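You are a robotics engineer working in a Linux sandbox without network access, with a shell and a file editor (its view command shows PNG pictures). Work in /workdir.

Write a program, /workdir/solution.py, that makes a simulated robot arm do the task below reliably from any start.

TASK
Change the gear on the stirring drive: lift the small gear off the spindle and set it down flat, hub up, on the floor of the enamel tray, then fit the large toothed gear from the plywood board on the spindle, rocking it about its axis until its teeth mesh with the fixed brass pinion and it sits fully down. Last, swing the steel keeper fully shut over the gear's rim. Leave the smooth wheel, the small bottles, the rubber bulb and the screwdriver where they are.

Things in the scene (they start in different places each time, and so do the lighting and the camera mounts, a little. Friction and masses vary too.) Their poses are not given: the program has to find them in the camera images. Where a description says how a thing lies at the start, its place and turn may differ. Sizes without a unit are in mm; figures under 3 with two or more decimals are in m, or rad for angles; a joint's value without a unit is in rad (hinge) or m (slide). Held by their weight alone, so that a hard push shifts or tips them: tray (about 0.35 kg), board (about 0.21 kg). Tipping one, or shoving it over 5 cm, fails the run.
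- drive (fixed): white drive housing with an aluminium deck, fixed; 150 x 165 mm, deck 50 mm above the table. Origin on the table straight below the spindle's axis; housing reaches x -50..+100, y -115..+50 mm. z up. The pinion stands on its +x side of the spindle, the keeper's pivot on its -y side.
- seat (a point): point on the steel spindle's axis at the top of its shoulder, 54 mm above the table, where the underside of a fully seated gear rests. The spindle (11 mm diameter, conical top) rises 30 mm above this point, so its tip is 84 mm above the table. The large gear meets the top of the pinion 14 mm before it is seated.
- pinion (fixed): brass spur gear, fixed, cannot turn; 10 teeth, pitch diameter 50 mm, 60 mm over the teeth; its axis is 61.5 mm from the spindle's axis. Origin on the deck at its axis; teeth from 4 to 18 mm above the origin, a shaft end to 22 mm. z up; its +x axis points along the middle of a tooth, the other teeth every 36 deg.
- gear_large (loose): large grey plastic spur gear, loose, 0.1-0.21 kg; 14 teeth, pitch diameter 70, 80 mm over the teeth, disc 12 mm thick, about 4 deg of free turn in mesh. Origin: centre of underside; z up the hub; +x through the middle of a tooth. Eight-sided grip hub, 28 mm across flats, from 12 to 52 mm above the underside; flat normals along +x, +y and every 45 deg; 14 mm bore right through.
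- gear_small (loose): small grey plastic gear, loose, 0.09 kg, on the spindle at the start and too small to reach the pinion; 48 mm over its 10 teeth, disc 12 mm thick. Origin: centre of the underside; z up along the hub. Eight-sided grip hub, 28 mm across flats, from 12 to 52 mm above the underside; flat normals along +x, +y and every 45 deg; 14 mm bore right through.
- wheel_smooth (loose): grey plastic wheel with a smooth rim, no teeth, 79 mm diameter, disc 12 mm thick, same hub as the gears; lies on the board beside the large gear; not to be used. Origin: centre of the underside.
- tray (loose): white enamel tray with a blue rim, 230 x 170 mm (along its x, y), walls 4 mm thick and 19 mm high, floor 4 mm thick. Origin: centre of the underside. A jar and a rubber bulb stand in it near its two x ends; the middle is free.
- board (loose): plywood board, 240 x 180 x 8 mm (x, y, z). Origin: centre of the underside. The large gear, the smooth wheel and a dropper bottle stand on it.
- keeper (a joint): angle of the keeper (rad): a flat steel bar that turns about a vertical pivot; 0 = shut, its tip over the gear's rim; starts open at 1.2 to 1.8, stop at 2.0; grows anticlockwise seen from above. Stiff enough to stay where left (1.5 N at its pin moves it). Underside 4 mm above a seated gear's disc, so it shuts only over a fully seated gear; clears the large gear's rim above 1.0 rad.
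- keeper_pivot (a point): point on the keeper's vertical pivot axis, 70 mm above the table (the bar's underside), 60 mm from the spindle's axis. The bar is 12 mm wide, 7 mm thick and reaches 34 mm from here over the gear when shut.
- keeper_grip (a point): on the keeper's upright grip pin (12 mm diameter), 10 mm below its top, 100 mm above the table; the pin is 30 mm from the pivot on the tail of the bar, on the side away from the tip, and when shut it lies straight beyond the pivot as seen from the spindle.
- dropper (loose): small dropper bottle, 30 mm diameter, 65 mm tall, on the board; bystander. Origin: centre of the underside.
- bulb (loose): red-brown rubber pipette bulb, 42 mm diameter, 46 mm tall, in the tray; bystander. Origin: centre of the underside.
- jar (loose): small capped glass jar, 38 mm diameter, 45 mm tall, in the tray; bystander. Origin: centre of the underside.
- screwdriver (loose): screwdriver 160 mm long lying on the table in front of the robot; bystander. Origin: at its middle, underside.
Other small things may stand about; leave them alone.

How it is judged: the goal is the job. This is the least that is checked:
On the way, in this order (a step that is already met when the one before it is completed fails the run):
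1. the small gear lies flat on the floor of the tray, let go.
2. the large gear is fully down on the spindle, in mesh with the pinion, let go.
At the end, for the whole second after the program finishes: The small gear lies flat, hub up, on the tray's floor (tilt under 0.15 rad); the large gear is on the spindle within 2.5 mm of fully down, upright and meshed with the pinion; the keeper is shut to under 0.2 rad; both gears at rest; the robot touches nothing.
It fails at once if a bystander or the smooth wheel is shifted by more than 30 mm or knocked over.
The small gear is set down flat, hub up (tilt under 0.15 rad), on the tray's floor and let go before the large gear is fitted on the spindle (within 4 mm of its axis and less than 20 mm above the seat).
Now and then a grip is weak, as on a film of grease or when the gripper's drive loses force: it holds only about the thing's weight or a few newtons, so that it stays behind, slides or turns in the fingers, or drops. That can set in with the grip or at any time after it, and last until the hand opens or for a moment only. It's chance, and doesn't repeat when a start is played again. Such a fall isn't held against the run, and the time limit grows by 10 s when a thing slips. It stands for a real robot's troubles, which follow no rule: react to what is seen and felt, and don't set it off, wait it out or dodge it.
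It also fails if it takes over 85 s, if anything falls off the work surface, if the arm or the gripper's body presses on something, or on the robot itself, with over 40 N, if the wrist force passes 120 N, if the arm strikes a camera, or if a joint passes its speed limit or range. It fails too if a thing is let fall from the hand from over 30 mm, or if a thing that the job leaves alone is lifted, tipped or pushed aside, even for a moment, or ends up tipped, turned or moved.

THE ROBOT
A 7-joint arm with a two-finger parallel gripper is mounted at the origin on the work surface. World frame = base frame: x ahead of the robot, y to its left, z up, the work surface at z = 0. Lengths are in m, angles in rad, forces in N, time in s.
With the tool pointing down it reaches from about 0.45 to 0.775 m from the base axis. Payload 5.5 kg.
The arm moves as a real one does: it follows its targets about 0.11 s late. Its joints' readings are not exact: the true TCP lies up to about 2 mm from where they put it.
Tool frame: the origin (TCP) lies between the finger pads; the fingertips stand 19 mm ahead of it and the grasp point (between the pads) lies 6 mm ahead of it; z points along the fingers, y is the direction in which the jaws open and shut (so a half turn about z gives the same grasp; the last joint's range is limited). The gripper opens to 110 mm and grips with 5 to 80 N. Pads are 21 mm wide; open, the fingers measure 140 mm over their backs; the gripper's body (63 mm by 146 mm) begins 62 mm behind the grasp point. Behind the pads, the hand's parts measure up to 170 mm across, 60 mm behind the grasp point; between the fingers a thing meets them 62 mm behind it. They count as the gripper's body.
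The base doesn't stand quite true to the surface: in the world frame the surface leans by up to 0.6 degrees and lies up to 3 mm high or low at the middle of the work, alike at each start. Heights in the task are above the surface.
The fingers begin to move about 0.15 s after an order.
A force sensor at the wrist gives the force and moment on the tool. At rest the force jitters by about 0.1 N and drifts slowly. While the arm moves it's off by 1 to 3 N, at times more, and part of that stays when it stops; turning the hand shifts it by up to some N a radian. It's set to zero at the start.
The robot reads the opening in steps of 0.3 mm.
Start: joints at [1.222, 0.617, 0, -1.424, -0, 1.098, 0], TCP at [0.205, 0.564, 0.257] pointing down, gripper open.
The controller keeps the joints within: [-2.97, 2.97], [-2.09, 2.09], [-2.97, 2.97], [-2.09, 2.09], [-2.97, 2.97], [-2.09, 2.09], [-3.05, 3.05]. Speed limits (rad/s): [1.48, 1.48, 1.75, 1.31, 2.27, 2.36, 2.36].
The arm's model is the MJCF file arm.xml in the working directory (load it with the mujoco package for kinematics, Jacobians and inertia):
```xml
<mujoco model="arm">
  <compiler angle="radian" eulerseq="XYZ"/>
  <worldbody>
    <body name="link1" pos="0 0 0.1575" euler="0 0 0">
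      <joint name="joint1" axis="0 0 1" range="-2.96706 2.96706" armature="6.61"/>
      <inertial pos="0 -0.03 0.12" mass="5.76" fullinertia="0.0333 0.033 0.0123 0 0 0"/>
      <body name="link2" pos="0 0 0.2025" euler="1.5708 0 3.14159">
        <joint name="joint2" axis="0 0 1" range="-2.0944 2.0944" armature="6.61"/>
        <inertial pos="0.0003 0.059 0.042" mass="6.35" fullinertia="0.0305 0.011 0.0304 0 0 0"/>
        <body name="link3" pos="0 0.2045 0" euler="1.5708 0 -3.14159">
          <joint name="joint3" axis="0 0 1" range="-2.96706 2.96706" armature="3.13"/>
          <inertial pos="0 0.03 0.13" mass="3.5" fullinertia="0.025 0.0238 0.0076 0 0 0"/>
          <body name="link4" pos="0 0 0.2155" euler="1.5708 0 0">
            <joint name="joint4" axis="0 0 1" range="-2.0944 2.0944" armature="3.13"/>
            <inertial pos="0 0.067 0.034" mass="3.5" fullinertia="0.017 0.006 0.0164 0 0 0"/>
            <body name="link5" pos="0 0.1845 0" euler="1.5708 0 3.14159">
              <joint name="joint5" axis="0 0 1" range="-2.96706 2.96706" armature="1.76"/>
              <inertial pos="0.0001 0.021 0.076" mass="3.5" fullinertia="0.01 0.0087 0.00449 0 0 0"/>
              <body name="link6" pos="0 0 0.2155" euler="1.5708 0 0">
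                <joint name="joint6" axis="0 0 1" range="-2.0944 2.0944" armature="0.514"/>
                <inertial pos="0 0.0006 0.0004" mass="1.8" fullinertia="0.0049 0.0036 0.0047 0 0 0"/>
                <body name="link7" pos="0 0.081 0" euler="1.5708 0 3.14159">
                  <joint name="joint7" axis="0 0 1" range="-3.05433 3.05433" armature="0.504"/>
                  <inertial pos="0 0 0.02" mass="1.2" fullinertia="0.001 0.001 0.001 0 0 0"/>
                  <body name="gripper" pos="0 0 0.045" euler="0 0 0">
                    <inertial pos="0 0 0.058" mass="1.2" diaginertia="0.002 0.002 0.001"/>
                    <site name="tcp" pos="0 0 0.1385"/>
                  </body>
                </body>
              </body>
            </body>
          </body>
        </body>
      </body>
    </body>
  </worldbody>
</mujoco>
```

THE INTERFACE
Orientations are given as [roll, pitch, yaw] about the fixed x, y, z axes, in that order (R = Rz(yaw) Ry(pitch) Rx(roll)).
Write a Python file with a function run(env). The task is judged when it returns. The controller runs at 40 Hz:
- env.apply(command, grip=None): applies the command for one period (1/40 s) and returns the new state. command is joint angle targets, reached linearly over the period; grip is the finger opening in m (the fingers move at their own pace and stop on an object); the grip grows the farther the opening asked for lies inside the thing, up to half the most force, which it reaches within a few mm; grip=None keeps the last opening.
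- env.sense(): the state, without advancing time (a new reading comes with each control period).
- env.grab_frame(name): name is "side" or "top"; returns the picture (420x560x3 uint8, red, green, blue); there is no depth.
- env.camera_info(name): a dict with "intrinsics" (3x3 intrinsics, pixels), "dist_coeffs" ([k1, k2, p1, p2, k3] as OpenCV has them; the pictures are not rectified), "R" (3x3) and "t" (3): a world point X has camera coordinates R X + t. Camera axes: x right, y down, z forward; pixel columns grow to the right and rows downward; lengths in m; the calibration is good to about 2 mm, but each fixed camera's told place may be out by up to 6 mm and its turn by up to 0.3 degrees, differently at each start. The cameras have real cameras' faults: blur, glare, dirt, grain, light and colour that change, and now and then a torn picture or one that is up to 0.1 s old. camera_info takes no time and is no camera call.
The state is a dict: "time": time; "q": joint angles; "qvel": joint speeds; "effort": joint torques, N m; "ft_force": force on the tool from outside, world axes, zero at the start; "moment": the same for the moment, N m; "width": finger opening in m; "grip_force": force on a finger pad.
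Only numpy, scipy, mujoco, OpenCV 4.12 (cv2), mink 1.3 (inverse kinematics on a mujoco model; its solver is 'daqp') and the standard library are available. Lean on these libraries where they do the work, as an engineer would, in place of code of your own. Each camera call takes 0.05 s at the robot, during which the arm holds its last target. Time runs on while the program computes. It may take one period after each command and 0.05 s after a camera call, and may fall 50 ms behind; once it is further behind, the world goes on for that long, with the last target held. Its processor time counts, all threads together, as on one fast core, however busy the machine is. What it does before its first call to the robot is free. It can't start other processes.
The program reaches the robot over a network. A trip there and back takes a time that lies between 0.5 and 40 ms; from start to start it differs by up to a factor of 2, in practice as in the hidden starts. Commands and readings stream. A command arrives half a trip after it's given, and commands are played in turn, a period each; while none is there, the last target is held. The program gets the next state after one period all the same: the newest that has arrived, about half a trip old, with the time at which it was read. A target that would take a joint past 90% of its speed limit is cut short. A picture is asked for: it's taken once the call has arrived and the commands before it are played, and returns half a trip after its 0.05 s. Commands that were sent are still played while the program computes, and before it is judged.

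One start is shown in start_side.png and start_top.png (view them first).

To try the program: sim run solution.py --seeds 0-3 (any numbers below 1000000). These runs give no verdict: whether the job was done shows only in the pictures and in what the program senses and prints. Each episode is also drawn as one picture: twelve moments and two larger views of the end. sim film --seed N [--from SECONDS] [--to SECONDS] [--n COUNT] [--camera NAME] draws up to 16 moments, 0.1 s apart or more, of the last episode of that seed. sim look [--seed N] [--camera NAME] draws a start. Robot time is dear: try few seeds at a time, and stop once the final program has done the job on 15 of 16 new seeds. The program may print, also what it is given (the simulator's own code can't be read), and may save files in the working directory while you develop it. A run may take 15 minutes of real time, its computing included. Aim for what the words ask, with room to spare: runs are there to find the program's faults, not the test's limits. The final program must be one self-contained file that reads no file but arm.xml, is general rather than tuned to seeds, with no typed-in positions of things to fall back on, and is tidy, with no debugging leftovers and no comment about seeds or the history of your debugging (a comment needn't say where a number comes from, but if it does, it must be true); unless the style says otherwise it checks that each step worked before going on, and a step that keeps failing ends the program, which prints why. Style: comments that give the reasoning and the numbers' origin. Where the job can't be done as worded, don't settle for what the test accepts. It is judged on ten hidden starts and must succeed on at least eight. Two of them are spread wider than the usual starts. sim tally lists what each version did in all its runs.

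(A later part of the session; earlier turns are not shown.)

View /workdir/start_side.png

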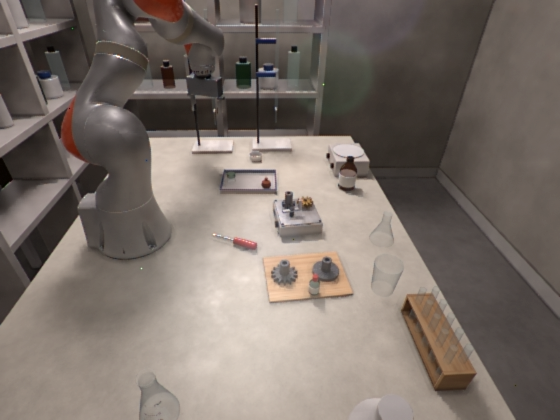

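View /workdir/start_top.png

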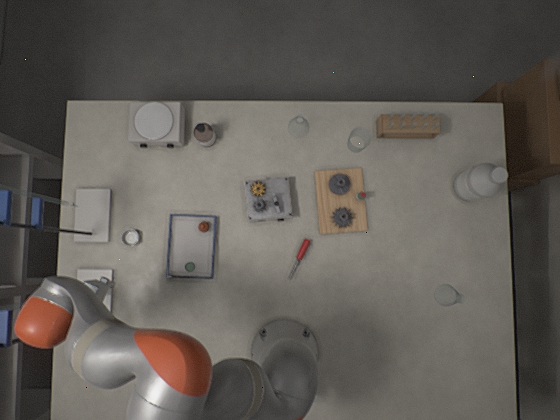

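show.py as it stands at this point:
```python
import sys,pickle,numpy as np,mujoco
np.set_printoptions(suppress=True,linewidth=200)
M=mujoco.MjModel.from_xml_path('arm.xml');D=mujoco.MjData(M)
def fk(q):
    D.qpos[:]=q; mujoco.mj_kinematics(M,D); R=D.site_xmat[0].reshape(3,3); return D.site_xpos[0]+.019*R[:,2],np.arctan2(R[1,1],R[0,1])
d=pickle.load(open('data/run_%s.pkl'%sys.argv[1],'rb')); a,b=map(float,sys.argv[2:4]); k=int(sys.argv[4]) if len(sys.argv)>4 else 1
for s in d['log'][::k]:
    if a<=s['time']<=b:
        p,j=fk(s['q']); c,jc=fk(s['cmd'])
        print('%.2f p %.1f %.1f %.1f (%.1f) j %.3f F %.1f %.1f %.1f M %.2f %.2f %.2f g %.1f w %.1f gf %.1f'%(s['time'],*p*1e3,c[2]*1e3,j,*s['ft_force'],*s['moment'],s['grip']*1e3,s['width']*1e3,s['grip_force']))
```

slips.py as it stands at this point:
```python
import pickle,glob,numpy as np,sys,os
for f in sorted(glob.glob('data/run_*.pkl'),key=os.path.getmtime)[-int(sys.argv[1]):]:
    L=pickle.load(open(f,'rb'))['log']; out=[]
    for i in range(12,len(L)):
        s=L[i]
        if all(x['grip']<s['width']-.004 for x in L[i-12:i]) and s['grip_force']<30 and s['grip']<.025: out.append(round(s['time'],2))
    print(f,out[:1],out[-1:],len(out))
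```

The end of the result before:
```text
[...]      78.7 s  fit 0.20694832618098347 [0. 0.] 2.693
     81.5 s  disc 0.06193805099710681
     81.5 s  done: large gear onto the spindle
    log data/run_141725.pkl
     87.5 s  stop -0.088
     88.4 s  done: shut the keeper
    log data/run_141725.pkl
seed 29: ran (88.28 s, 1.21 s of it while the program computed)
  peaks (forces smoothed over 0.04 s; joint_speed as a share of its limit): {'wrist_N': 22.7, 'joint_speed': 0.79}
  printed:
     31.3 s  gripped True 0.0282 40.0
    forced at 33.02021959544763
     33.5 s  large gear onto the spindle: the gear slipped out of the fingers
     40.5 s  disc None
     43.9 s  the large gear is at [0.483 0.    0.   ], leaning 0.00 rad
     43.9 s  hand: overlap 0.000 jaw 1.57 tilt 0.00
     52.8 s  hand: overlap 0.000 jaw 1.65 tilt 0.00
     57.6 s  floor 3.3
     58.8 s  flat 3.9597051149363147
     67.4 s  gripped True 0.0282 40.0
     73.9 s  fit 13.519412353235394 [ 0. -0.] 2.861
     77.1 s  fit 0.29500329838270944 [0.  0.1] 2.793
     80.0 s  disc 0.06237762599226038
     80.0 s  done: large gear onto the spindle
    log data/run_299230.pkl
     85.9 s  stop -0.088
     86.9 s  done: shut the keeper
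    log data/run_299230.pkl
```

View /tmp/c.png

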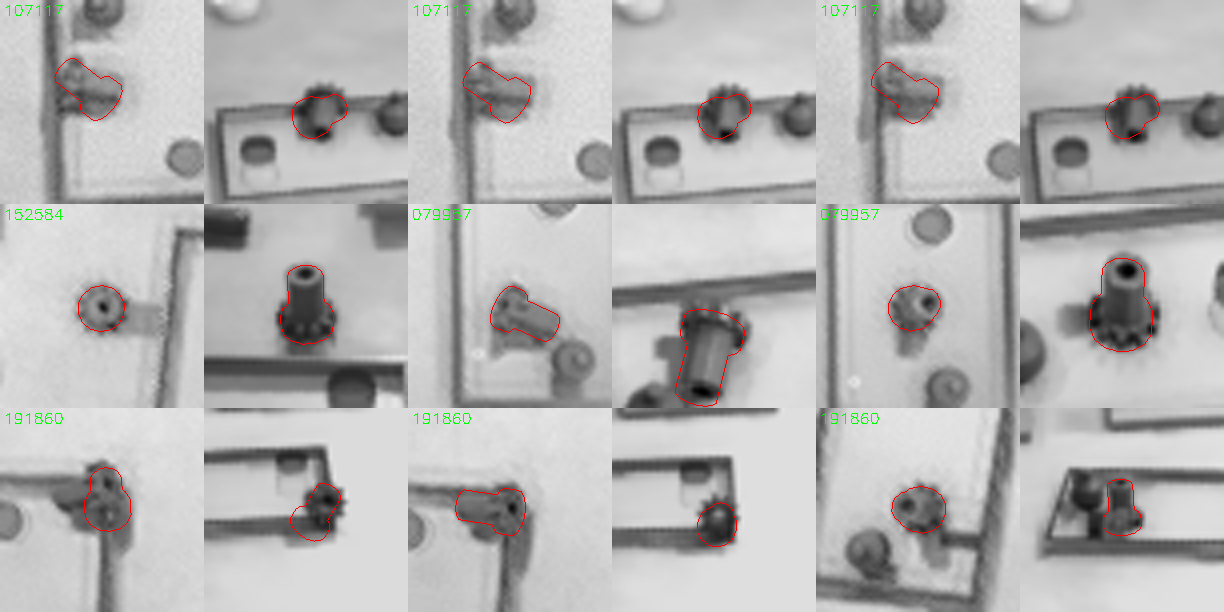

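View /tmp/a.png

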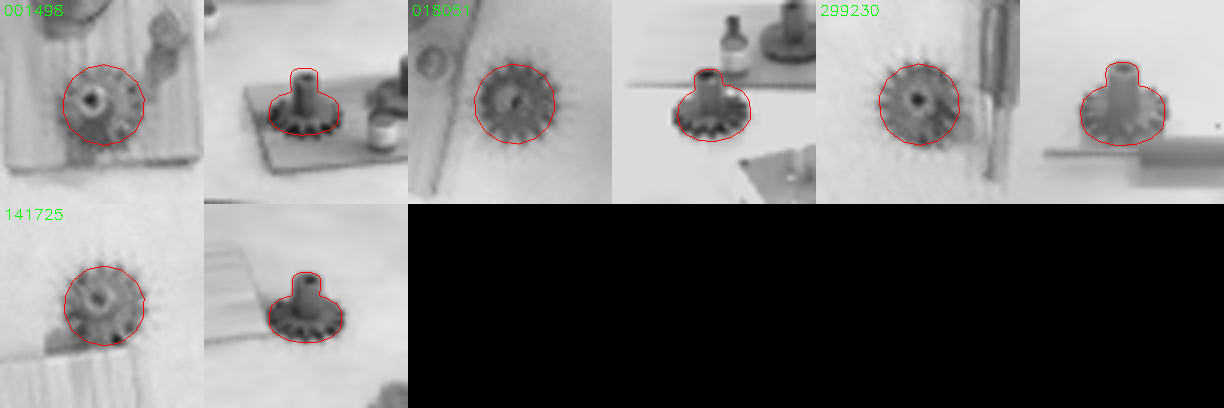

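```bash
cd /workdir; python show.py 191860 61.4 66 12; python show.py 191860 66 79.5 5; echo;  python show.py 191860 86.5 89 4; echo; python show.py 152584 35.3 37.1 3
```

```text
61.64 p 345.8 -336.2 27.1 (31.4) j 0.800 F 0.6 1.3 -2.6 M 0.03 0.02 -0.04 g 17.5 w 27.7 gf 39.9
61.94 p 345.8 -336.1 65.6 (92.3) j 0.800 F 0.3 0.9 -1.7 M 0.04 0.01 -0.04 g 17.5 w 27.7 gf 39.9
62.24 p 346.0 -336.4 132.1 (143.4) j 0.800 F 0.5 1.8 1.1 M 0.02 0.00 -0.03 g 17.5 w 27.7 gf 39.9
62.54 p 346.6 -335.2 144.9 (145.0) j 0.797 F -0.7 0.2 -1.4 M -0.03 0.06 -0.03 g 17.5 w 27.7 gf 39.9
62.84 p 372.0 -304.2 145.0 (145.0) j 0.735 F 0.2 -2.2 -2.6 M -0.11 0.10 -0.01 g 17.5 w 27.7 gf 39.9
63.14 p 438.8 -214.2 145.0 (145.0) j 0.565 F -0.9 -0.7 -0.9 M -0.05 0.03 -0.02 g 17.5 w 27.7 gf 39.9
63.44 p 514.7 -88.1 145.0 (145.0) j 0.357 F 0.9 2.0 -2.6 M 0.08 -0.07 -0.04 g 17.5 w 27.7 gf 39.9
63.74 p 560.2 13.1 145.0 (145.0) j 0.216 F 1.0 2.8 -1.7 M 0.21 -0.09 -0.05 g 17.5 w 27.7 gf 39.9
64.04 p 569.9 39.6 144.9 (145.0) j 0.182 F 0.9 1.0 -1.2 M 0.05 -0.01 -0.04 g 17.5 w 27.7 gf 39.9
64.34 p 570.1 39.9 143.8 (141.7) j 0.181 F 0.8 0.5 -1.1 M 0.03 -0.00 -0.05 g 17.5 w 27.7 gf 39.9
64.64 p 570.1 39.9 137.4 (135.1) j 0.181 F 0.9 1.1 -1.3 M 0.03 -0.01 -0.03 g 17.5 w 27.7 gf 39.9
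64.94 p 570.0 39.9 130.8 (128.5) j 0.181 F 0.9 0.9 -1.4 M 0.02 0.00 -0.04 g 17.5 w 27.7 gf 39.9
65.24 p 570.0 39.9 124.2 (121.9) j 0.181 F 0.9 0.8 -1.0 M 0.04 0.01 -0.05 g 17.5 w 27.7 gf 39.9
65.54 p 570.0 39.9 117.6 (115.3) j 0.181 F 1.6 0.8 -1.3 M 0.03 -0.01 -0.05 g 17.5 w 27.7 gf 39.9
65.84 p 570.1 39.9 111.0 (108.7) j 0.181 F 1.1 0.8 -1.6 M 0.03 -0.00 -0.04 g 17.5 w 27.7 gf 39.9
66.09 p 570.0 39.9 105.5 (103.2) j 0.181 F 0.6 0.9 -0.8 M 0.03 0.01 -0.04 g 17.5 w 27.7 gf 39.9
66.22 p 570.0 39.9 102.8 (100.4) j 0.181 F 0.7 0.7 -1.3 M 0.02 -0.01 -0.04 g 17.5 w 27.7 gf 39.9
66.34 p 570.0 39.9 100.1 (98.5) j 0.181 F 1.6 0.9 -1.8 M 0.04 -0.00 -0.06 g 17.5 w 27.7 gf 39.9
66.47 p 570.0 39.9 98.3 (97.1) j 0.181 F 0.8 1.2 -1.0 M 0.04 -0.00 -0.04 g 17.5 w 27.7 gf 39.9
66.59 p 570.0 39.9 96.9 (95.8) j 0.181 F 0.9 1.1 -1.2 M 0.03 0.00 -0.06 g 17.5 w 27.7 gf 39.9
66.72 p 570.0 39.9 95.5 (94.4) j 0.181 F 1.0 1.0 -0.8 M 0.04 0.00 -0.06 g 17.5 w 27.7 gf 39.9
66.84 p 570.0 39.9 94.2 (93.0) j 0.181 F 0.5 1.1 -1.1 M 0.04 -0.00 -0.05 g 17.5 w 27.7 gf 39.9
66.97 p 570.0 39.8 92.8 (91.7) j 0.181 F -1.0 0.7 0.8 M -0.05 0.39 -0.03 g 17.5 w 27.7 gf 39.9
67.09 p 569.7 39.8 91.4 (90.3) j 0.181 F -5.4 -0.1 4.7 M -0.26 1.40 -0.05 g 17.5 w 27.7 gf 40.0
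67.22 p 569.3 39.8 90.9 (91.4) j 0.181 F -5.0 -0.3 -2.2 M -0.26 1.25 -0.04 g 17.5 w 27.7 gf 39.9
67.34 p 569.4 39.8 91.2 (92.2) j 0.181 F -3.8 -0.1 -0.3 M -0.20 1.05 -0.06 g 17.5 w 27.7 gf 39.9
67.47 p 569.7 39.8 92.0 (92.4) j 0.181 F -2.5 0.2 -0.2 M -0.12 0.71 -0.05 g 17.5 w 27.7 gf 39.9
67.59 p 570.1 39.9 92.2 (92.4) j 0.181 F -5.3 -0.4 0.9 M -0.30 1.49 -0.05 g 17.5 w 27.7 gf 40.0
67.72 p 569.4 39.7 92.3 (92.4) j 0.181 F 1.4 1.1 -1.3 M 0.03 -0.02 -0.05 g 17.5 w 27.7 gf 39.9
67.84 p 568.4 39.6 92.3 (92.4) j 0.181 F 1.0 0.9 -1.3 M 0.02 -0.01 -0.05 g 17.5 w 27.7 gf 39.9
67.97 p 567.4 39.4 92.3 (92.4) j 0.181 F 1.0 0.9 -1.2 M 0.02 -0.01 -0.04 g 17.5 w 27.7 gf 39.9
68.09 p 566.4 39.2 92.3 (92.4) j 0.181 F 1.2 1.2 -1.2 M 0.02 -0.01 -0.05 g 17.5 w 27.7 gf 39.9
68.22 p 565.4 39.0 92.3 (92.4) j 0.181 F 1.4 1.2 -1.3 M 0.04 -0.01 -0.07 g 17.5 w 27.7 gf 39.9
68.34 p 564.5 38.9 92.4 (92.4) j 0.181 F 2.3 1.3 -0.9 M 0.09 -0.35 -0.06 g 17.5 w 27.7 gf 39.9
68.47 p 564.0 38.8 92.5 (92.4) j 0.181 F 7.0 2.1 0.1 M 0.26 -1.35 -0.05 g 17.5 w 27.7 gf 39.9
68.59 p 564.9 39.0 92.4 (92.4) j 0.181 F 0.6 0.8 -1.0 M 0.01 0.01 -0.05 g 17.5 w 27.7 gf 39.9
68.72 p 566.7 39.3 92.4 (92.4) j 0.181 F 1.1 1.2 -1.0 M 0.04 -0.02 -0.04 g 38.0 w 27.7 gf 39.9
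68.84 p 566.9 39.3 92.3 (92.4) j 0.181 F 0.3 0.9 0.1 M 0.03 0.09 -0.04 g 38.0 w 36.2 gf 0.2
68.97 p 566.9 39.3 92.4 (94.3) j 0.181 F 0.6 0.8 -0.3 M 0.02 0.07 -0.05 g 38.0 w 37.8 gf 0.2
69.09 p 566.7 39.3 97.5 (113.3) j 0.181 F 0.9 1.3 -2.7 M 0.01 0.07 -0.05 g 38.0 w 38.0 gf 0.2
69.22 p 566.9 39.3 117.7 (137.9) j 0.181 F 0.7 1.4 -0.4 M 0.04 -0.02 -0.05 g 38.0 w 38.0 gf 0.0
69.34 p 567.3 39.3 138.4 (145.0) j 0.181 F 1.1 1.7 3.3 M 0.03 -0.02 -0.06 g 38.0 w 38.0 gf 0.0
69.47 p 567.2 39.3 144.4 (145.0) j 0.181 F 0.8 0.8 1.0 M 0.03 -0.02 -0.05 g 38.0 w 38.0 gf 0.0
69.59 p 567.1 39.3 145.0 (145.0) j 0.195 F 0.8 1.1 -0.2 M 0.03 0.00 -0.06 g 38.0 w 38.0 gf 0.0
69.72 p 567.1 39.4 145.0 (145.0) j 0.246 F 1.1 1.2 0.0 M 0.03 -0.01 -0.05 g 38.0 w 38.0 gf 0.0
69.84 p 567.3 39.4 145.0 (145.0) j 0.349 F 0.6 0.4 0.3 M 0.03 -0.00 -0.04 g 38.0 w 38.0 gf 0.0
69.97 p 567.6 39.4 145.0 (145.0) j 0.506 F 1.0 1.4 0.6 M 0.03 -0.00 -0.05 g 38.0 w 38.0 gf 0.0
70.09 p 568.0 39.5 145.0 (145.0) j 0.706 F 0.3 1.8 0.6 M 0.03 0.01 -0.03 g 38.0 w 38.0 gf 0.0
70.22 p 568.5 39.6 145.0 (145.0) j 0.931 F 0.4 0.5 -0.4 M 0.02 0.01 -0.03 g 38.0 w 38.0 gf 0.0
70.34 p 568.9 39.7 145.0 (145.0) j 1.159 F 0.7 -0.1 0.9 M 0.02 0.02 -0.02 g 38.0 w 38.0 gf 0.0
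70.47 p 569.3 39.7 145.0 (145.0) j 1.368 F 0.5 0.7 -0.3 M 0.02 0.01 -0.02 g 38.0 w 38.0 gf 0.0
70.59 p 569.7 39.8 145.0 (145.0) j 1.539 F -0.4 1.4 0.6 M 0.00 0.01 -0.01 g 38.0 w 38.0 gf 0.0
70.72 p 569.9 39.8 145.0 (145.0) j 1.659 F -0.8 1.2 0.8 M 0.00 0.01 -0.01 g 38.0 w 38.0 gf 0.0
70.84 p 570.0 39.9 145.0 (145.0) j 1.725 F -0.2 1.1 0.6 M 0.01 0.01 -0.01 g 38.0 w 38.0 gf 0.0
70.97 p 570.1 39.9 145.0 (145.0) j 1.747 F -0.1 0.5 0.3 M 0.00 0.01 -0.00 g 38.0 w 38.0 gf 0.0
71.09 p 570.1 39.9 145.0 (145.0) j 1.751 F -0.0 0.5 0.4 M 0.00 0.01 -0.00 g 38.0 w 38.0 gf 0.0
71.22 p 570.1 39.9 145.0 (143.9) j 1.751 F 0.1 0.5 0.9 M 0.01 0.01 -0.01 g 38.0 w 38.0 gf 0.0
71.34 p 570.1 39.9 143.4 (141.1) j 1.751 F -0.3 0.2 0.6 M 0.00 0.02 -0.00 g 38.0 w 38.0 gf 0.0
71.47 p 570.1 39.9 140.8 (138.4) j 1.751 F -0.5 0.6 0.2 M 0.01 0.01 -0.01 g 38.0 w 38.0 gf 0.0
71.59 p 570.1 39.9 138.0 (135.6) j 1.751 F -0.1 0.7 0.8 M 0.00 0.02 -0.02 g 38.0 w 38.0 gf 0.0
71.72 p 570.1 39.9 135.3 (132.9) j 1.751 F -0.5 0.6 0.9 M -0.00 0.03 -0.02 g 38.0 w 38.0 gf 0.0
71.84 p 570.1 39.9 132.5 (130.1) j 1.751 F -0.1 0.6 0.6 M 0.01 0.02 -0.03 g 38.0 w 38.0 gf 0.0
71.97 p 570.1 39.9 129.8 (127.4) j 1.751 F 0.2 0.6 0.4 M 0.02 0.01 -0.01 g 38.0 w 38.0 gf 0.0
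72.09 p 570.1 39.9 127.0 (124.6) j 1.751 F 0.1 0.6 0.6 M 0.01 0.01 -0.01 g 38.0 w 38.0 gf 0.0
72.22 p 570.1 39.9 124.3 (121.9) j 1.751 F -0.5 0.7 0.1 M 0.01 0.02 -0.02 g 38.0 w 38.0 gf 0.0
72.34 p 570.1 39.9 121.5 (119.1) j 1.752 F -0.3 0.9 0.3 M 0.02 0.01 -0.01 g 38.0 w 38.0 gf 0.0
72.47 p 570.1 39.9 118.8 (116.4) j 1.751 F 0.3 0.6 0.6 M 0.01 0.01 -0.01 g 38.0 w 38.0 gf 0.0
72.59 p 570.1 39.9 116.0 (113.6) j 1.751 F -0.1 0.9 0.7 M 0.00 0.01 -0.01 g 38.0 w 38.0 gf 0.0
72.72 p 570.1 39.9 113.3 (110.9) j 1.751 F -0.4 0.7 0.4 M 0.01 0.01 -0.02 g 38.0 w 38.0 gf 0.0
72.84 p 570.1 39.9 110.5 (108.1) j 1.751 F -0.3 0.8 0.2 M 0.01 0.02 -0.01 g 38.0 w 38.0 gf 0.0
72.97 p 570.1 39.9 107.8 (105.4) j 1.751 F 0.2 0.8 0.2 M 0.01 0.01 -0.01 g 38.0 w 38.0 gf 0.0
73.09 p 570.1 39.9 105.0 (102.6) j 1.751 F -0.2 0.2 0.3 M 0.00 0.02 -0.01 g 38.0 w 38.0 gf 0.0
73.22 p 570.1 39.9 102.3 (99.9) j 1.752 F -0.2 0.4 0.3 M -0.00 0.01 -0.02 g 38.0 w 38.0 gf 0.0
73.34 p 570.1 39.9 99.5 (97.1) j 1.751 F -0.2 0.3 0.4 M -0.00 0.01 -0.01 g 38.0 w 38.0 gf 0.0
73.47 p 570.1 39.9 96.8 (94.4) j 1.751 F -0.4 0.5 0.5 M 0.01 0.01 -0.03 g 38.0 w 38.0 gf 0.0
73.59 p 570.1 39.9 94.0 (91.6) j 1.751 F 0.0 0.8 1.0 M -0.00 0.03 -0.02 g 38.0 w 38.0 gf 0.0
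73.72 p 570.1 39.9 91.3 (88.9) j 1.751 F -0.3 0.8 0.2 M -0.00 0.02 -0.01 g 38.0 w 38.0 gf 0.0
73.84 p 570.1 39.9 88.5 (86.2) j 1.751 F -0.1 0.9 0.1 M 0.01 0.01 -0.03 g 38.0 w 38.0 gf 0.0
73.97 p 570.1 39.9 85.8 (83.4) j 1.751 F 0.3 0.8 0.8 M -0.00 0.02 -0.02 g 38.0 w 38.0 gf 0.0
74.09 p 570.1 39.9 83.0 (81.2) j 1.751 F -0.3 0.5 0.6 M 0.01 0.01 -0.02 g 38.0 w 38.0 gf 0.0
74.22 p 570.1 39.9 81.1 (79.8) j 1.751 F -0.4 1.0 0.5 M 0.01 0.01 -0.02 g 38.0 w 38.0 gf 0.0
74.34 p 570.1 39.9 79.6 (78.5) j 1.751 F -0.1 0.6 0.4 M 0.02 0.02 -0.00 g 38.0 w 38.0 gf 0.0
74.47 p 570.1 39.9 78.3 (77.1) j 1.751 F -0.3 0.6 0.5 M 0.01 0.03 -0.01 g 38.0 w 38.0 gf 0.0
74.59 p 570.1 39.9 76.9 (75.7) j 1.751 F 0.1 0.8 0.6 M 0.01 0.01 -0.00 g 38.0 w 38.0 gf 0.0
74.72 p 570.1 39.9 75.5 (74.3) j 1.751 F 0.0 0.5 0.6 M -0.00 0.01 -0.01 g 38.0 w 38.0 gf 0.0
74.84 p 570.1 39.9 74.1 (73.0) j 1.751 F -0.0 0.3 0.8 M 0.00 0.01 -0.01 g 38.0 w 38.0 gf 0.0
74.97 p 570.2 39.8 72.9 (73.1) j 1.751 F -1.3 -0.5 10.2 M -0.21 0.21 -0.02 g 38.0 w 38.0 gf 4.8
75.09 p 570.1 39.8 73.0 (73.1) j 1.751 F -0.6 -0.2 2.7 M -0.16 0.09 -0.02 g 38.0 w 38.0 gf 1.0
75.22 p 570.1 39.8 73.1 (73.1) j 1.751 F -0.2 -0.2 1.4 M -0.13 0.03 -0.01 g 38.0 w 38.0 gf 0.5
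75.34 p 570.1 39.9 73.1 (73.2) j 1.737 F 0.6 1.2 1.3 M 0.04 -0.01 -0.00 g 38.0 w 38.0 gf 0.3
75.47 p 570.1 39.9 73.2 (73.4) j 1.686 F -0.3 0.5 0.8 M 0.04 0.08 0.00 g 38.0 w 38.0 gf 0.2
75.59 p 570.0 39.9 73.5 (73.8) j 1.583 F -0.5 0.8 1.4 M 0.09 0.16 -0.00 g 38.0 w 38.0 gf 0.3
75.72 p 570.0 39.9 73.9 (74.3) j 1.426 F -1.8 2.0 0.5 M 0.09 0.24 0.00 g 38.0 w 38.0 gf 0.5
75.84 p 570.1 39.9 74.4 (74.9) j 1.227 F 0.3 1.2 0.7 M 0.07 0.08 -0.01 g 38.0 w 38.0 gf 0.2
75.97 p 570.1 39.9 75.0 (75.5) j 1.002 F 1.5 -0.3 0.2 M -0.01 0.01 -0.03 g 38.0 w 38.0 gf 0.1
76.09 p 570.1 39.9 75.6 (76.0) j 0.773 F -0.3 2.7 0.5 M 0.03 0.01 -0.04 g 38.0 w 38.0 gf 0.0
76.22 p 570.1 39.9 76.1 (76.5) j 0.564 F 1.7 1.7 -0.6 M 0.03 0.00 -0.05 g 38.0 w 38.0 gf 0.0
76.34 p 570.1 39.9 76.5 (76.8) j 0.393 F 0.4 1.2 0.4 M 0.03 -0.00 -0.06 g 38.0 w 38.0 gf 0.0
76.47 p 570.1 39.9 76.8 (77.0) j 0.273 F 1.1 0.7 1.0 M 0.03 -0.01 -0.06 g 38.0 w 38.0 gf 0.0
76.59 p 570.1 39.9 77.0 (77.1) j 0.207 F 0.6 1.3 0.2 M 0.02 0.00 -0.04 g 38.0 w 38.0 gf 0.0
76.72 p 570.1 39.9 77.1 (77.1) j 0.185 F 0.9 1.1 0.3 M 0.03 -0.00 -0.06 g 35.5 w 38.0 gf 0.0
76.84 p 570.1 39.9 77.1 (77.1) j 0.181 F 0.7 1.0 0.5 M 0.04 -0.00 -0.05 g 29.2 w 37.8 gf 0.0
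76.97 p 570.1 39.9 77.1 (77.1) j 0.181 F -1.6 0.2 2.2 M -0.14 0.58 -0.04 g 23.0 w 32.5 gf 1.6
77.09 p 569.0 39.6 77.0 (77.1) j 0.180 F -14.3 -2.4 14.0 M -0.67 3.16 -0.03 g 18.0 w 28.8 gf 40.0
77.22 p 569.0 39.6 77.0 (77.1) j 0.181 F -14.0 -2.5 13.9 M -0.69 3.14 -0.04 g 18.0 w 28.8 gf 40.0
77.34 p 569.0 39.6 77.0 (77.1) j 0.180 F -14.0 -2.4 13.9 M -0.69 3.14 -0.04 g 18.0 w 28.8 gf 40.0
77.47 p 569.0 39.6 77.0 (77.1) j 0.180 F -14.1 -2.4 13.8 M -0.69 3.16 -0.04 g 18.0 w 28.8 gf 40.0
77.59 p 569.1 39.6 77.0 (76.2) j 0.181 F -15.1 -2.5 19.0 M -0.69 3.34 -0.04 g 18.0 w 28.8 gf 40.0
77.72 p 569.1 39.6 77.0 (77.0) j 0.181 F -15.8 -2.5 18.5 M -0.71 3.48 -0.04 g 18.0 w 28.8 gf 40.0
77.84 p 569.1 39.6 77.0 (76.8) j 0.181 F -15.4 -2.4 18.5 M -0.70 3.42 -0.04 g 18.0 w 28.8 gf 40.0
77.97 p 569.1 39.6 76.9 (76.7) j 0.185 F -16.1 -2.0 22.5 M -0.69 3.59 -0.10 g 18.0 w 28.8 gf 40.0
78.09 p 569.1 39.5 76.9 (76.8) j 0.207 F -15.5 -3.9 21.8 M -1.00 3.45 -0.43 g 18.0 w 28.8 gf 40.0
78.22 p 569.1 39.3 76.9 (76.9) j 0.216 F -15.7 -5.8 21.0 M -1.32 3.44 -0.36 g 18.0 w 28.8 gf 40.0
78.34 p 569.1 39.3 77.0 (76.9) j 0.209 F -14.7 -5.9 17.6 M -1.38 3.24 -0.16 g 18.0 w 28.8 gf 40.0
78.47 p 569.1 39.2 76.9 (76.7) j 0.210 F -15.1 -5.6 21.7 M -1.30 3.39 -0.20 g 18.0 w 28.8 gf 40.0
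78.59 p 569.1 39.2 76.9 (76.9) j 0.221 F -16.1 -5.1 25.4 M -1.23 3.59 -0.47 g 18.0 w 28.8 gf 40.0
78.72 p 569.1 39.2 77.0 (76.9) j 0.213 F -14.7 -5.1 18.1 M -1.26 3.27 -0.21 g 38.0 w 28.8 gf 40.0
78.84 p 569.1 39.1 77.0 (76.9) j 0.211 F -14.6 -5.3 17.9 M -1.26 3.24 -0.19 g 38.0 w 28.8 gf 40.0
78.97 p 570.1 39.6 76.9 (76.9) j 0.212 F 1.1 1.2 0.5 M 0.03 -0.01 -0.05 g 38.0 w 37.0 gf 0.0
79.09 p 570.1 39.6 76.9 (76.9) j 0.212 F 1.0 1.0 0.5 M 0.03 0.01 -0.05 g 38.0 w 38.0 gf 0.0
79.22 p 570.1 39.6 76.9 (77.0) j 0.221 F 0.8 1.0 0.6 M 0.03 -0.01 -0.06 g 38.0 w 38.0 gf 0.0
79.34 p 570.1 39.6 77.0 (77.1) j 0.264 F 0.0 1.3 0.1 M 0.03 -0.00 -0.05 g 38.0 w 38.0 gf 0.0
79.47 p 570.1 39.7 77.1 (77.3) j 0.358 F 0.6 1.0 0.4 M 0.02 0.00 -0.05 g 38.0 w 38.0 gf 0.0

86.53 p 605.7 -35.8 89.8 (89.8) j 0.975 F 2.1 1.3 0.4 M 0.26 -0.36 -0.05 g 14.0 w 14.0 gf 1.1
86.62 p 602.8 -39.7 89.9 (89.8) j 0.812 F 3.3 0.9 0.5 M 0.11 -0.56 -0.06 g 14.0 w 14.0 gf 1.2
86.72 p 599.6 -42.8 89.9 (89.8) j 0.662 F 4.4 -0.0 0.9 M -0.00 -0.60 -0.07 g 14.0 w 14.0 gf 1.3
86.83 p 596.4 -45.0 89.9 (89.8) j 0.536 F 3.6 0.3 1.2 M -0.08 -0.57 -0.07 g 14.0 w 14.0 gf 1.2
86.92 p 593.9 -46.3 89.9 (89.8) j 0.439 F 3.4 -0.0 0.4 M -0.13 -0.54 -0.07 g 14.0 w 14.0 gf 1.1
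87.03 p 592.2 -47.2 89.9 (89.8) j 0.376 F 3.5 -0.6 0.8 M -0.14 -0.49 -0.07 g 14.0 w 14.0 gf 1.1
87.12 p 591.2 -47.5 89.9 (89.8) j 0.344 F 3.0 -0.5 1.0 M -0.16 -0.44 -0.06 g 14.0 w 14.0 gf 1.0
87.22 p 590.9 -47.6 89.9 (89.8) j 0.333 F 3.0 -0.2 0.8 M -0.14 -0.43 -0.05 g 14.0 w 14.0 gf 1.0
87.33 p 590.9 -47.6 89.9 (89.8) j 0.331 F 2.9 0.1 0.8 M -0.14 -0.44 -0.05 g 14.0 w 14.0 gf 1.0
87.42 p 590.8 -47.6 89.8 (89.8) j 0.331 F 3.1 0.2 0.8 M -0.14 -0.45 -0.06 g 14.0 w 14.0 gf 1.0
87.53 p 590.7 -47.7 89.9 (89.8) j 0.326 F 3.1 -0.2 0.9 M -0.15 -0.48 -0.06 g 14.0 w 14.0 gf 1.0
87.62 p 590.2 -47.8 89.9 (89.8) j 0.306 F 3.5 -0.0 0.5 M -0.17 -0.47 -0.05 g 14.0 w 14.0 gf 1.0
87.72 p 589.5 -48.1 89.9 (89.8) j 0.282 F 3.2 -0.2 0.6 M -0.17 -0.47 -0.07 g 14.0 w 14.0 gf 1.0
87.83 p 588.7 -48.3 89.8 (89.8) j 0.257 F 2.7 -0.4 0.6 M -0.18 -0.46 -0.07 g 14.0 w 14.0 gf 1.0
87.92 p 588.0 -48.5 89.9 (89.8) j 0.232 F 2.9 -1.0 0.5 M -0.20 -0.45 -0.05 g 14.0 w 14.0 gf 1.0
88.03 p 587.3 -48.6 89.8 (89.8) j 0.207 F 2.9 -0.3 0.4 M -0.20 -0.45 -0.07 g 14.0 w 14.0 gf 1.0
88.12 p 586.5 -48.8 89.8 (89.8) j 0.182 F 2.9 -0.5 0.1 M -0.24 -0.44 -0.06 g 14.0 w 14.0 gf 1.0
88.22 p 585.8 -48.9 89.8 (89.8) j 0.157 F 2.7 -0.8 0.3 M -0.24 -0.43 -0.04 g 14.0 w 14.0 gf 1.0
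88.33 p 585.1 -49.0 89.9 (89.8) j 0.132 F 3.3 -0.6 0.3 M -0.25 -0.43 -0.05 g 14.0 w 14.0 gf 1.0
88.42 p 584.3 -49.1 89.8 (89.8) j 0.107 F 2.0 -1.0 0.3 M -0.26 -0.41 -0.06 g 14.0 w 14.0 gf 1.0
88.53 p 583.6 -49.2 89.8 (89.8) j 0.082 F 3.3 -0.7 0.8 M -0.27 -0.42 -0.06 g 14.0 w 14.0 gf 1.0
88.62 p 582.8 -49.2 89.8 (89.8) j 0.057 F 2.9 -0.5 0.9 M -0.27 -0.40 -0.06 g 14.0 w 14.0 gf 1.0
88.72 p 582.1 -49.3 89.8 (89.8) j 0.032 F 5.9 -0.1 -0.3 M -0.12 -0.94 -0.07 g 14.0 w 14.0 gf 2.5
88.83 p 581.8 -49.2 89.9 (89.8) j 0.009 F 10.8 1.4 -3.6 M 0.13 -1.88 -0.06 g 30.0 w 14.0 gf 5.0
88.92 p 581.7 -49.1 89.9 (89.8) j 0.001 F 0.8 0.9 0.5 M 0.06 -0.00 -0.05 g 30.0 w 15.8 gf 0.1

35.31 p 400.5 -268.7 29.4 (28.3) j 1.512 F 0.9 0.8 -0.7 M 0.02 -0.01 0.04 g 17.0 w 28.0 gf 13.5
35.38 p 400.5 -268.7 28.6 (27.4) j 1.512 F 1.1 1.0 -1.2 M 0.01 -0.01 0.04 g 17.0 w 28.0 gf 13.5
35.46 p 400.5 -268.7 27.8 (26.6) j 1.512 F 0.7 0.7 -0.9 M 0.00 0.00 0.03 g 17.0 w 28.0 gf 13.5
35.53 p 400.5 -268.7 26.9 (25.8) j 1.512 F 0.9 0.4 -0.7 M 0.02 0.00 0.04 g 17.0 w 28.0 gf 13.5
35.61 p 400.5 -268.7 26.1 (25.0) j 1.512 F 0.7 0.7 -0.6 M 0.01 -0.01 0.03 g 17.0 w 28.0 gf 13.5
35.68 p 400.5 -268.7 25.3 (24.1) j 1.512 F 0.9 1.4 1.0 M 0.06 -0.00 0.03 g 17.0 w 28.0 gf 13.5
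35.76 p 400.6 -268.7 24.5 (23.3) j 1.512 F 1.2 1.2 1.4 M 0.06 -0.01 0.04 g 17.0 w 28.0 gf 13.5
35.83 p 400.6 -268.7 23.7 (22.5) j 1.512 F 0.9 1.2 1.4 M 0.06 -0.02 0.03 g 17.0 w 28.0 gf 13.5
35.91 p 400.6 -268.7 22.9 (21.7) j 1.512 F 0.9 1.1 1.8 M 0.07 -0.01 0.03 g 17.0 w 28.0 gf 13.5
35.98 p 400.6 -268.7 22.0 (20.8) j 1.512 F 1.2 1.4 1.3 M 0.06 0.00 0.05 g 17.0 w 28.0 gf 13.5
36.06 p 400.6 -268.7 21.2 (20.0) j 1.512 F 0.9 1.8 1.4 M 0.07 -0.01 0.03 g 17.0 w 28.0 gf 13.5
36.13 p 400.6 -268.7 20.4 (19.2) j 1.512 F 1.3 1.8 1.2 M 0.06 -0.02 0.02 g 17.0 w 28.0 gf 13.5
36.21 p 400.6 -268.7 19.6 (18.4) j 1.512 F 1.2 1.5 1.3 M 0.07 -0.01 0.03 g 17.0 w 28.0 gf 13.5
36.28 p 400.6 -268.7 18.7 (17.5) j 1.512 F 1.1 1.4 1.2 M 0.06 -0.01 0.03 g 17.0 w 28.0 gf 13.5
36.36 p 400.6 -268.7 17.9 (16.7) j 1.512 F 1.1 1.6 1.1 M 0.06 -0.01 0.03 g 17.0 w 28.0 gf 13.5
36.43 p 400.7 -268.7 17.3 (17.4) j 1.512 F -0.7 7.3 34.1 M 0.89 0.38 0.02 g 17.0 w 28.0 gf 24.3
36.51 p 400.9 -268.7 17.4 (17.4) j 1.512 F 1.2 4.7 15.4 M 0.49 -0.02 0.03 g 17.0 w 28.0 gf 10.7
36.58 p 400.8 -268.8 17.5 (17.4) j 1.512 F 1.9 2.6 7.4 M 0.19 -0.15 0.04 g 38.0 w 28.0 gf 10.6
36.66 p 400.8 -268.8 17.5 (17.4) j 1.512 F 1.9 2.3 6.3 M 0.15 -0.17 0.03 g 38.0 w 28.0 gf 12.9
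36.73 p 400.7 -268.8 17.5 (17.4) j 1.512 F 0.9 2.8 5.9 M 0.23 0.03 0.04 g 38.0 w 29.6 gf 3.0
36.81 p 400.7 -268.7 17.5 (17.4) j 1.512 F 1.3 3.0 7.6 M 0.25 0.01 0.04 g 38.0 w 36.2 gf 4.0
36.88 p 400.7 -268.7 17.5 (17.5) j 1.512 F 1.1 3.1 8.5 M 0.26 0.02 0.04 g 38.0 w 37.5 gf 4.3
36.96 p 400.7 -268.7 17.5 (17.5) j 1.512 F 1.2 2.7 6.0 M 0.21 -0.03 0.03 g 38.0 w 38.0 gf 3.1
37.03 p 400.7 -268.7 17.6 (17.6) j 1.512 F 1.5 1.9 3.7 M 0.13 -0.07 0.04 g 38.0 w 38.0 gf 1.9
```

```bash
cd /workdir; python show.py 191860 4.0 7.8 3; cat > probes.py <<'E'
import pickle,glob,os,numpy as np,sys
sys.argv=['','191860','0','0']; exec(open('show.py').read().split('d=pickle')[0])
for f in sorted(glob.glob('data/run_*.pkl'),key=os.path.getmtime):
    L=pickle.load(open(f,'rb'))['log']; out=[]; seg=[]
    for s in L:
        if s['time']>20: break
        p,j=fk(s['q'])
        if s['grip']<.0201 and abs(p[2]-.0885)<.002: seg.append((p[:2]@[np.cos(j),np.sin(j)]*1e3,s['ft_force'][2],s['width']*1e3))
        elif seg:
            a=np.array(seg); seg=[]
            if len(a)>15: k=a[:,0].argmax(); out.append('span %.1f Fz %4.1f w %.1f |'%(a[k,0]-a[k:,0].min(),np.median(a[:,1]),a[-1,2]))
    print(f[-10:-4],*out)
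E
python probes.py
```

```text
4.01 p 566.9 37.4 89.0 (89.0) j 0.181 F 0.9 0.9 -0.1 M 0.01 -0.02 -0.05 g 78.0 w 77.9 gf 0.0
4.08 p 567.0 37.4 89.0 (89.0) j 0.181 F 0.9 1.1 0.1 M 0.03 -0.01 -0.05 g 78.0 w 77.9 gf 0.0
4.16 p 567.0 37.4 89.0 (89.0) j 0.181 F 0.8 1.0 0.1 M 0.02 -0.01 -0.05 g 76.8 w 77.9 gf 0.0
4.23 p 567.0 37.4 89.0 (89.0) j 0.181 F 0.8 1.1 0.0 M 0.04 -0.00 -0.05 g 73.0 w 77.9 gf 0.0
4.31 p 567.0 37.4 89.0 (89.0) j 0.181 F 0.8 1.0 0.1 M 0.03 -0.02 -0.04 g 69.2 w 77.6 gf 0.0
4.38 p 567.0 37.4 89.0 (89.0) j 0.181 F 0.8 1.0 0.0 M 0.02 -0.02 -0.05 g 65.5 w 75.0 gf 0.0
4.46 p 567.0 37.4 89.0 (89.0) j 0.181 F 0.8 0.9 0.1 M 0.02 -0.01 -0.05 g 61.7 w 71.3 gf 0.0
4.53 p 567.0 37.4 89.0 (89.0) j 0.181 F 0.8 1.0 0.1 M 0.03 -0.01 -0.05 g 59.6 w 67.6 gf 0.0
4.61 p 567.0 37.4 89.0 (89.0) j 0.181 F 0.8 1.0 -0.2 M 0.03 -0.00 -0.03 g 57.5 w 63.9 gf 0.0
4.68 p 567.0 37.4 89.0 (89.0) j 0.181 F 0.8 0.9 0.1 M 0.03 -0.03 -0.05 g 55.4 w 61.0 gf 0.0
4.76 p 567.0 37.4 89.0 (89.0) j 0.181 F 0.8 1.0 0.1 M 0.02 -0.01 -0.05 g 53.3 w 58.9 gf 0.0
4.83 p 567.0 37.4 89.0 (89.0) j 0.181 F 0.9 1.0 0.1 M 0.03 -0.03 -0.05 g 51.2 w 56.8 gf 0.0
4.91 p 567.0 37.4 89.0 (89.0) j 0.181 F 0.8 1.0 -0.0 M 0.03 -0.00 -0.05 g 49.1 w 54.6 gf 0.0
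4.98 p 567.0 37.4 89.0 (89.0) j 0.181 F 0.9 1.0 0.0 M 0.02 -0.02 -0.05 g 47.1 w 52.5 gf 0.0
5.06 p 567.0 37.4 89.0 (89.0) j 0.181 F 0.8 1.0 -0.0 M 0.03 -0.01 -0.04 g 45.0 w 50.4 gf 0.0
5.13 p 567.0 37.4 89.0 (89.0) j 0.181 F 0.8 1.0 -0.0 M 0.02 -0.02 -0.04 g 42.9 w 48.3 gf 0.0
5.21 p 567.0 37.4 89.0 (89.0) j 0.181 F 0.8 1.1 0.0 M 0.02 -0.01 -0.04 g 40.8 w 46.2 gf 0.0
5.28 p 567.0 37.4 89.0 (89.0) j 0.181 F 0.8 0.8 0.0 M 0.02 -0.01 -0.04 g 38.7 w 44.1 gf 0.0
5.36 p 567.0 37.4 89.0 (89.0) j 0.181 F 0.7 0.9 0.0 M 0.02 -0.01 -0.05 g 36.6 w 42.0 gf 0.0
5.43 p 567.0 37.4 89.0 (89.0) j 0.181 F 0.8 0.9 -0.0 M 0.02 -0.01 -0.05 g 34.5 w 39.9 gf 0.0
5.51 p 567.0 37.4 89.0 (89.0) j 0.181 F 0.9 1.0 -0.0 M 0.02 -0.01 -0.05 g 32.4 w 37.8 gf 0.0
5.58 p 567.0 37.4 89.0 (89.0) j 0.181 F 0.7 1.1 -0.0 M 0.03 -0.01 -0.05 g 30.3 w 35.6 gf 0.0
5.66 p 567.0 37.4 89.0 (89.0) j 0.181 F 0.8 1.1 -0.1 M 0.02 -0.01 -0.05 g 28.2 w 33.5 gf 0.0
5.73 p 567.0 37.4 89.0 (89.0) j 0.181 F 0.9 1.0 -0.1 M 0.03 -0.02 -0.05 g 26.1 w 31.4 gf 0.0
5.81 p 567.0 37.4 89.0 (89.0) j 0.181 F 0.5 0.8 0.3 M 0.02 0.04 -0.06 g 24.0 w 29.6 gf 13.6
5.88 p 567.0 37.4 89.0 (89.0) j 0.181 F 0.8 0.9 0.3 M 0.03 -0.00 -0.04 g 21.9 w 28.8 gf 40.0
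5.96 p 567.0 37.4 89.0 (89.0) j 0.181 F 0.7 0.9 0.4 M 0.02 0.01 -0.04 g 19.8 w 28.8 gf 40.0
6.03 p 567.0 37.4 89.0 (89.0) j 0.181 F 0.8 0.8 -0.0 M 0.02 -0.01 -0.05 g 19.8 w 29.6 gf 7.3
6.11 p 567.0 37.4 89.0 (89.0) j 0.181 F 0.7 0.8 0.1 M 0.01 -0.00 -0.04 g 19.8 w 29.8 gf 4.2
6.18 p 567.0 37.4 89.0 (89.0) j 0.181 F 0.5 0.9 -0.0 M 0.01 0.05 -0.04 g 19.8 w 29.8 gf 4.1
6.26 p 567.4 37.5 89.0 (89.0) j 0.181 F 0.5 1.1 0.3 M 0.01 0.05 -0.05 g 19.8 w 29.8 gf 4.1
6.33 p 567.9 37.6 89.0 (89.0) j 0.181 F 0.6 0.8 0.4 M 0.02 0.05 -0.04 g 19.8 w 29.8 gf 4.1
6.41 p 568.5 37.7 89.0 (89.0) j 0.181 F 0.4 0.9 0.2 M 0.02 0.05 -0.05 g 19.8 w 29.8 gf 4.1
6.48 p 569.0 37.7 89.0 (89.0) j 0.181 F -0.5 1.1 0.1 M -0.01 0.21 -0.04 g 19.8 w 29.8 gf 4.1
6.56 p 569.5 37.8 88.9 (89.0) j 0.181 F -2.0 0.6 0.4 M -0.06 0.52 -0.03 g 19.8 w 29.8 gf 4.1
6.63 p 570.0 37.9 88.9 (89.0) j 0.181 F -2.7 0.1 0.7 M -0.10 0.69 -0.03 g 19.8 w 29.8 gf 4.1
6.71 p 570.5 38.0 88.9 (89.0) j 0.181 F -3.2 0.3 0.7 M -0.11 0.79 -0.03 g 19.8 w 30.1 gf 4.1
6.78 p 571.1 38.1 88.9 (89.0) j 0.181 F -3.7 0.1 0.9 M -0.09 0.84 -0.03 g 19.8 w 30.4 gf 4.1
6.86 p 571.6 38.2 88.9 (89.0) j 0.181 F -3.8 -0.1 0.9 M -0.13 0.94 -0.03 g 19.8 w 30.6 gf 4.1
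6.93 p 571.8 38.3 88.8 (89.0) j 0.181 F -8.5 0.0 4.6 M -0.17 2.12 -0.02 g 19.8 w 29.3 gf 39.7
7.01 p 571.4 38.2 88.9 (89.0) j 0.181 F -1.2 0.5 0.1 M -0.05 0.41 -0.04 g 19.8 w 29.3 gf 39.3
7.08 p 571.0 38.1 89.0 (89.0) j 0.181 F 0.7 0.8 -1.0 M 0.03 -0.01 -0.04 g 19.8 w 29.3 gf 39.2
7.16 p 570.4 38.0 89.0 (89.0) j 0.181 F 0.6 1.0 -0.3 M 0.03 -0.03 -0.05 g 19.8 w 29.3 gf 39.2
7.23 p 569.8 37.9 89.0 (89.0) j 0.181 F 1.2 1.0 -0.3 M 0.03 -0.15 -0.03 g 19.8 w 29.0 gf 39.2
7.31 p 569.4 37.8 89.0 (89.0) j 0.181 F 4.0 1.4 -1.5 M 0.08 -0.84 -0.05 g 19.8 w 29.0 gf 39.0
7.38 p 569.1 37.7 89.1 (89.0) j 0.181 F 7.2 1.6 -2.2 M 0.13 -1.55 -0.06 g 19.8 w 29.0 gf 38.8
7.46 p 569.2 37.7 89.1 (89.0) j 0.181 F 3.8 1.2 -1.2 M 0.08 -0.75 -0.04 g 19.8 w 29.0 gf 39.1
7.53 p 569.8 37.9 89.0 (89.0) j 0.181 F 0.4 0.9 -0.6 M 0.01 -0.01 -0.03 g 68.0 w 29.3 gf 39.3
7.61 p 570.2 38.0 89.0 (89.0) j 0.181 F 0.5 0.9 -0.6 M 0.03 -0.00 -0.04 g 68.0 w 29.3 gf 39.3
7.68 p 570.4 38.0 89.0 (89.0) j 0.181 F 0.5 0.9 -0.1 M 0.03 -0.02 -0.03 g 68.0 w 30.9 gf 0.0
7.76 p 570.4 38.0 89.0 (89.0) j 0.181 F 0.5 1.1 -0.0 M 0.03 -0.01 -0.03 g 68.0 w 52.0 gf 0.0
142545 span 4.0 Fz  1.1 w 28.2 | span 4.2 Fz  0.5 w 28.2 |
030648 span 3.8 Fz  2.1 w 27.7 | span 3.9 Fz  3.8 w 27.7 |
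138463 span 3.9 Fz  0.0 w 28.2 | span 4.6 Fz  0.4 w 27.7 |
101213 span 3.9 Fz  6.2 w 27.7 | span 4.1 Fz  2.4 w 27.7 |
032952 span 3.9 Fz  0.1 w 27.7 | span 4.2 Fz  0.4 w 27.7 |
069106 span 3.9 Fz -0.1 w 28.0 | span 4.1 Fz  1.7 w 27.7 |
035728 span 4.0 Fz  0.9 w 28.5 | span 4.2 Fz  0.0 w 28.5 |
198278 span 3.9 Fz  0.3 w 28.2 | span 4.3 Fz  2.5 w 28.2 |
298564 span 5.8 Fz  0.2 w 28.0 | span 4.0 Fz  5.0 w 27.7 |
141114 span 4.0 Fz -0.2 w 28.8 | span 4.3 Fz  0.2 w 28.8 |
045896 span 4.0 Fz  5.0 w 28.8 | span 4.2 Fz  2.4 w 28.8 |
175480 span 4.2 Fz  0.3 w 28.0 | span 4.2 Fz  8.9 w 28.5 |
211785 span 3.8 Fz  9.5 w 28.8 | span 4.2 Fz  4.7 w 28.8 |
193776 span 3.9 Fz  0.2 w 28.2 | span 4.2 Fz  6.7 w 28.0 |
002212 span 4.0 Fz  0.5 w 28.5 | span 4.2 Fz  3.0 w 28.8 |
107117 span 3.9 Fz  5.6 w 28.5 | span 4.3 Fz  0.5 w 28.5 |
152584 span 3.8 Fz  4.5 w 28.2 | span 4.5 Fz  1.5 w 28.5 |
079957 span 4.0 Fz -0.1 w 28.0 | span 5.5 Fz  0.2 w 28.0 | span 4.0 Fz  0.3 w 27.7 |
191860 span 2.8 Fz  0.1 w 29.0 | span 4.3 Fz  1.7 w 28.5 |
001498 span 4.0 Fz  0.7 w 28.8 | span 4.3 Fz  8.9 w 28.8 |
018051 span 3.8 Fz  4.5 w 28.0 | span 4.3 Fz  8.9 w 27.7 |
299230 span 3.8 Fz  0.3 w 27.7 | span 4.3 Fz  0.1 w 27.7 |
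141725 span 4.1 Fz  5.6 w 28.8 | span 4.2 Fz  4.6 w 28.8 |
```

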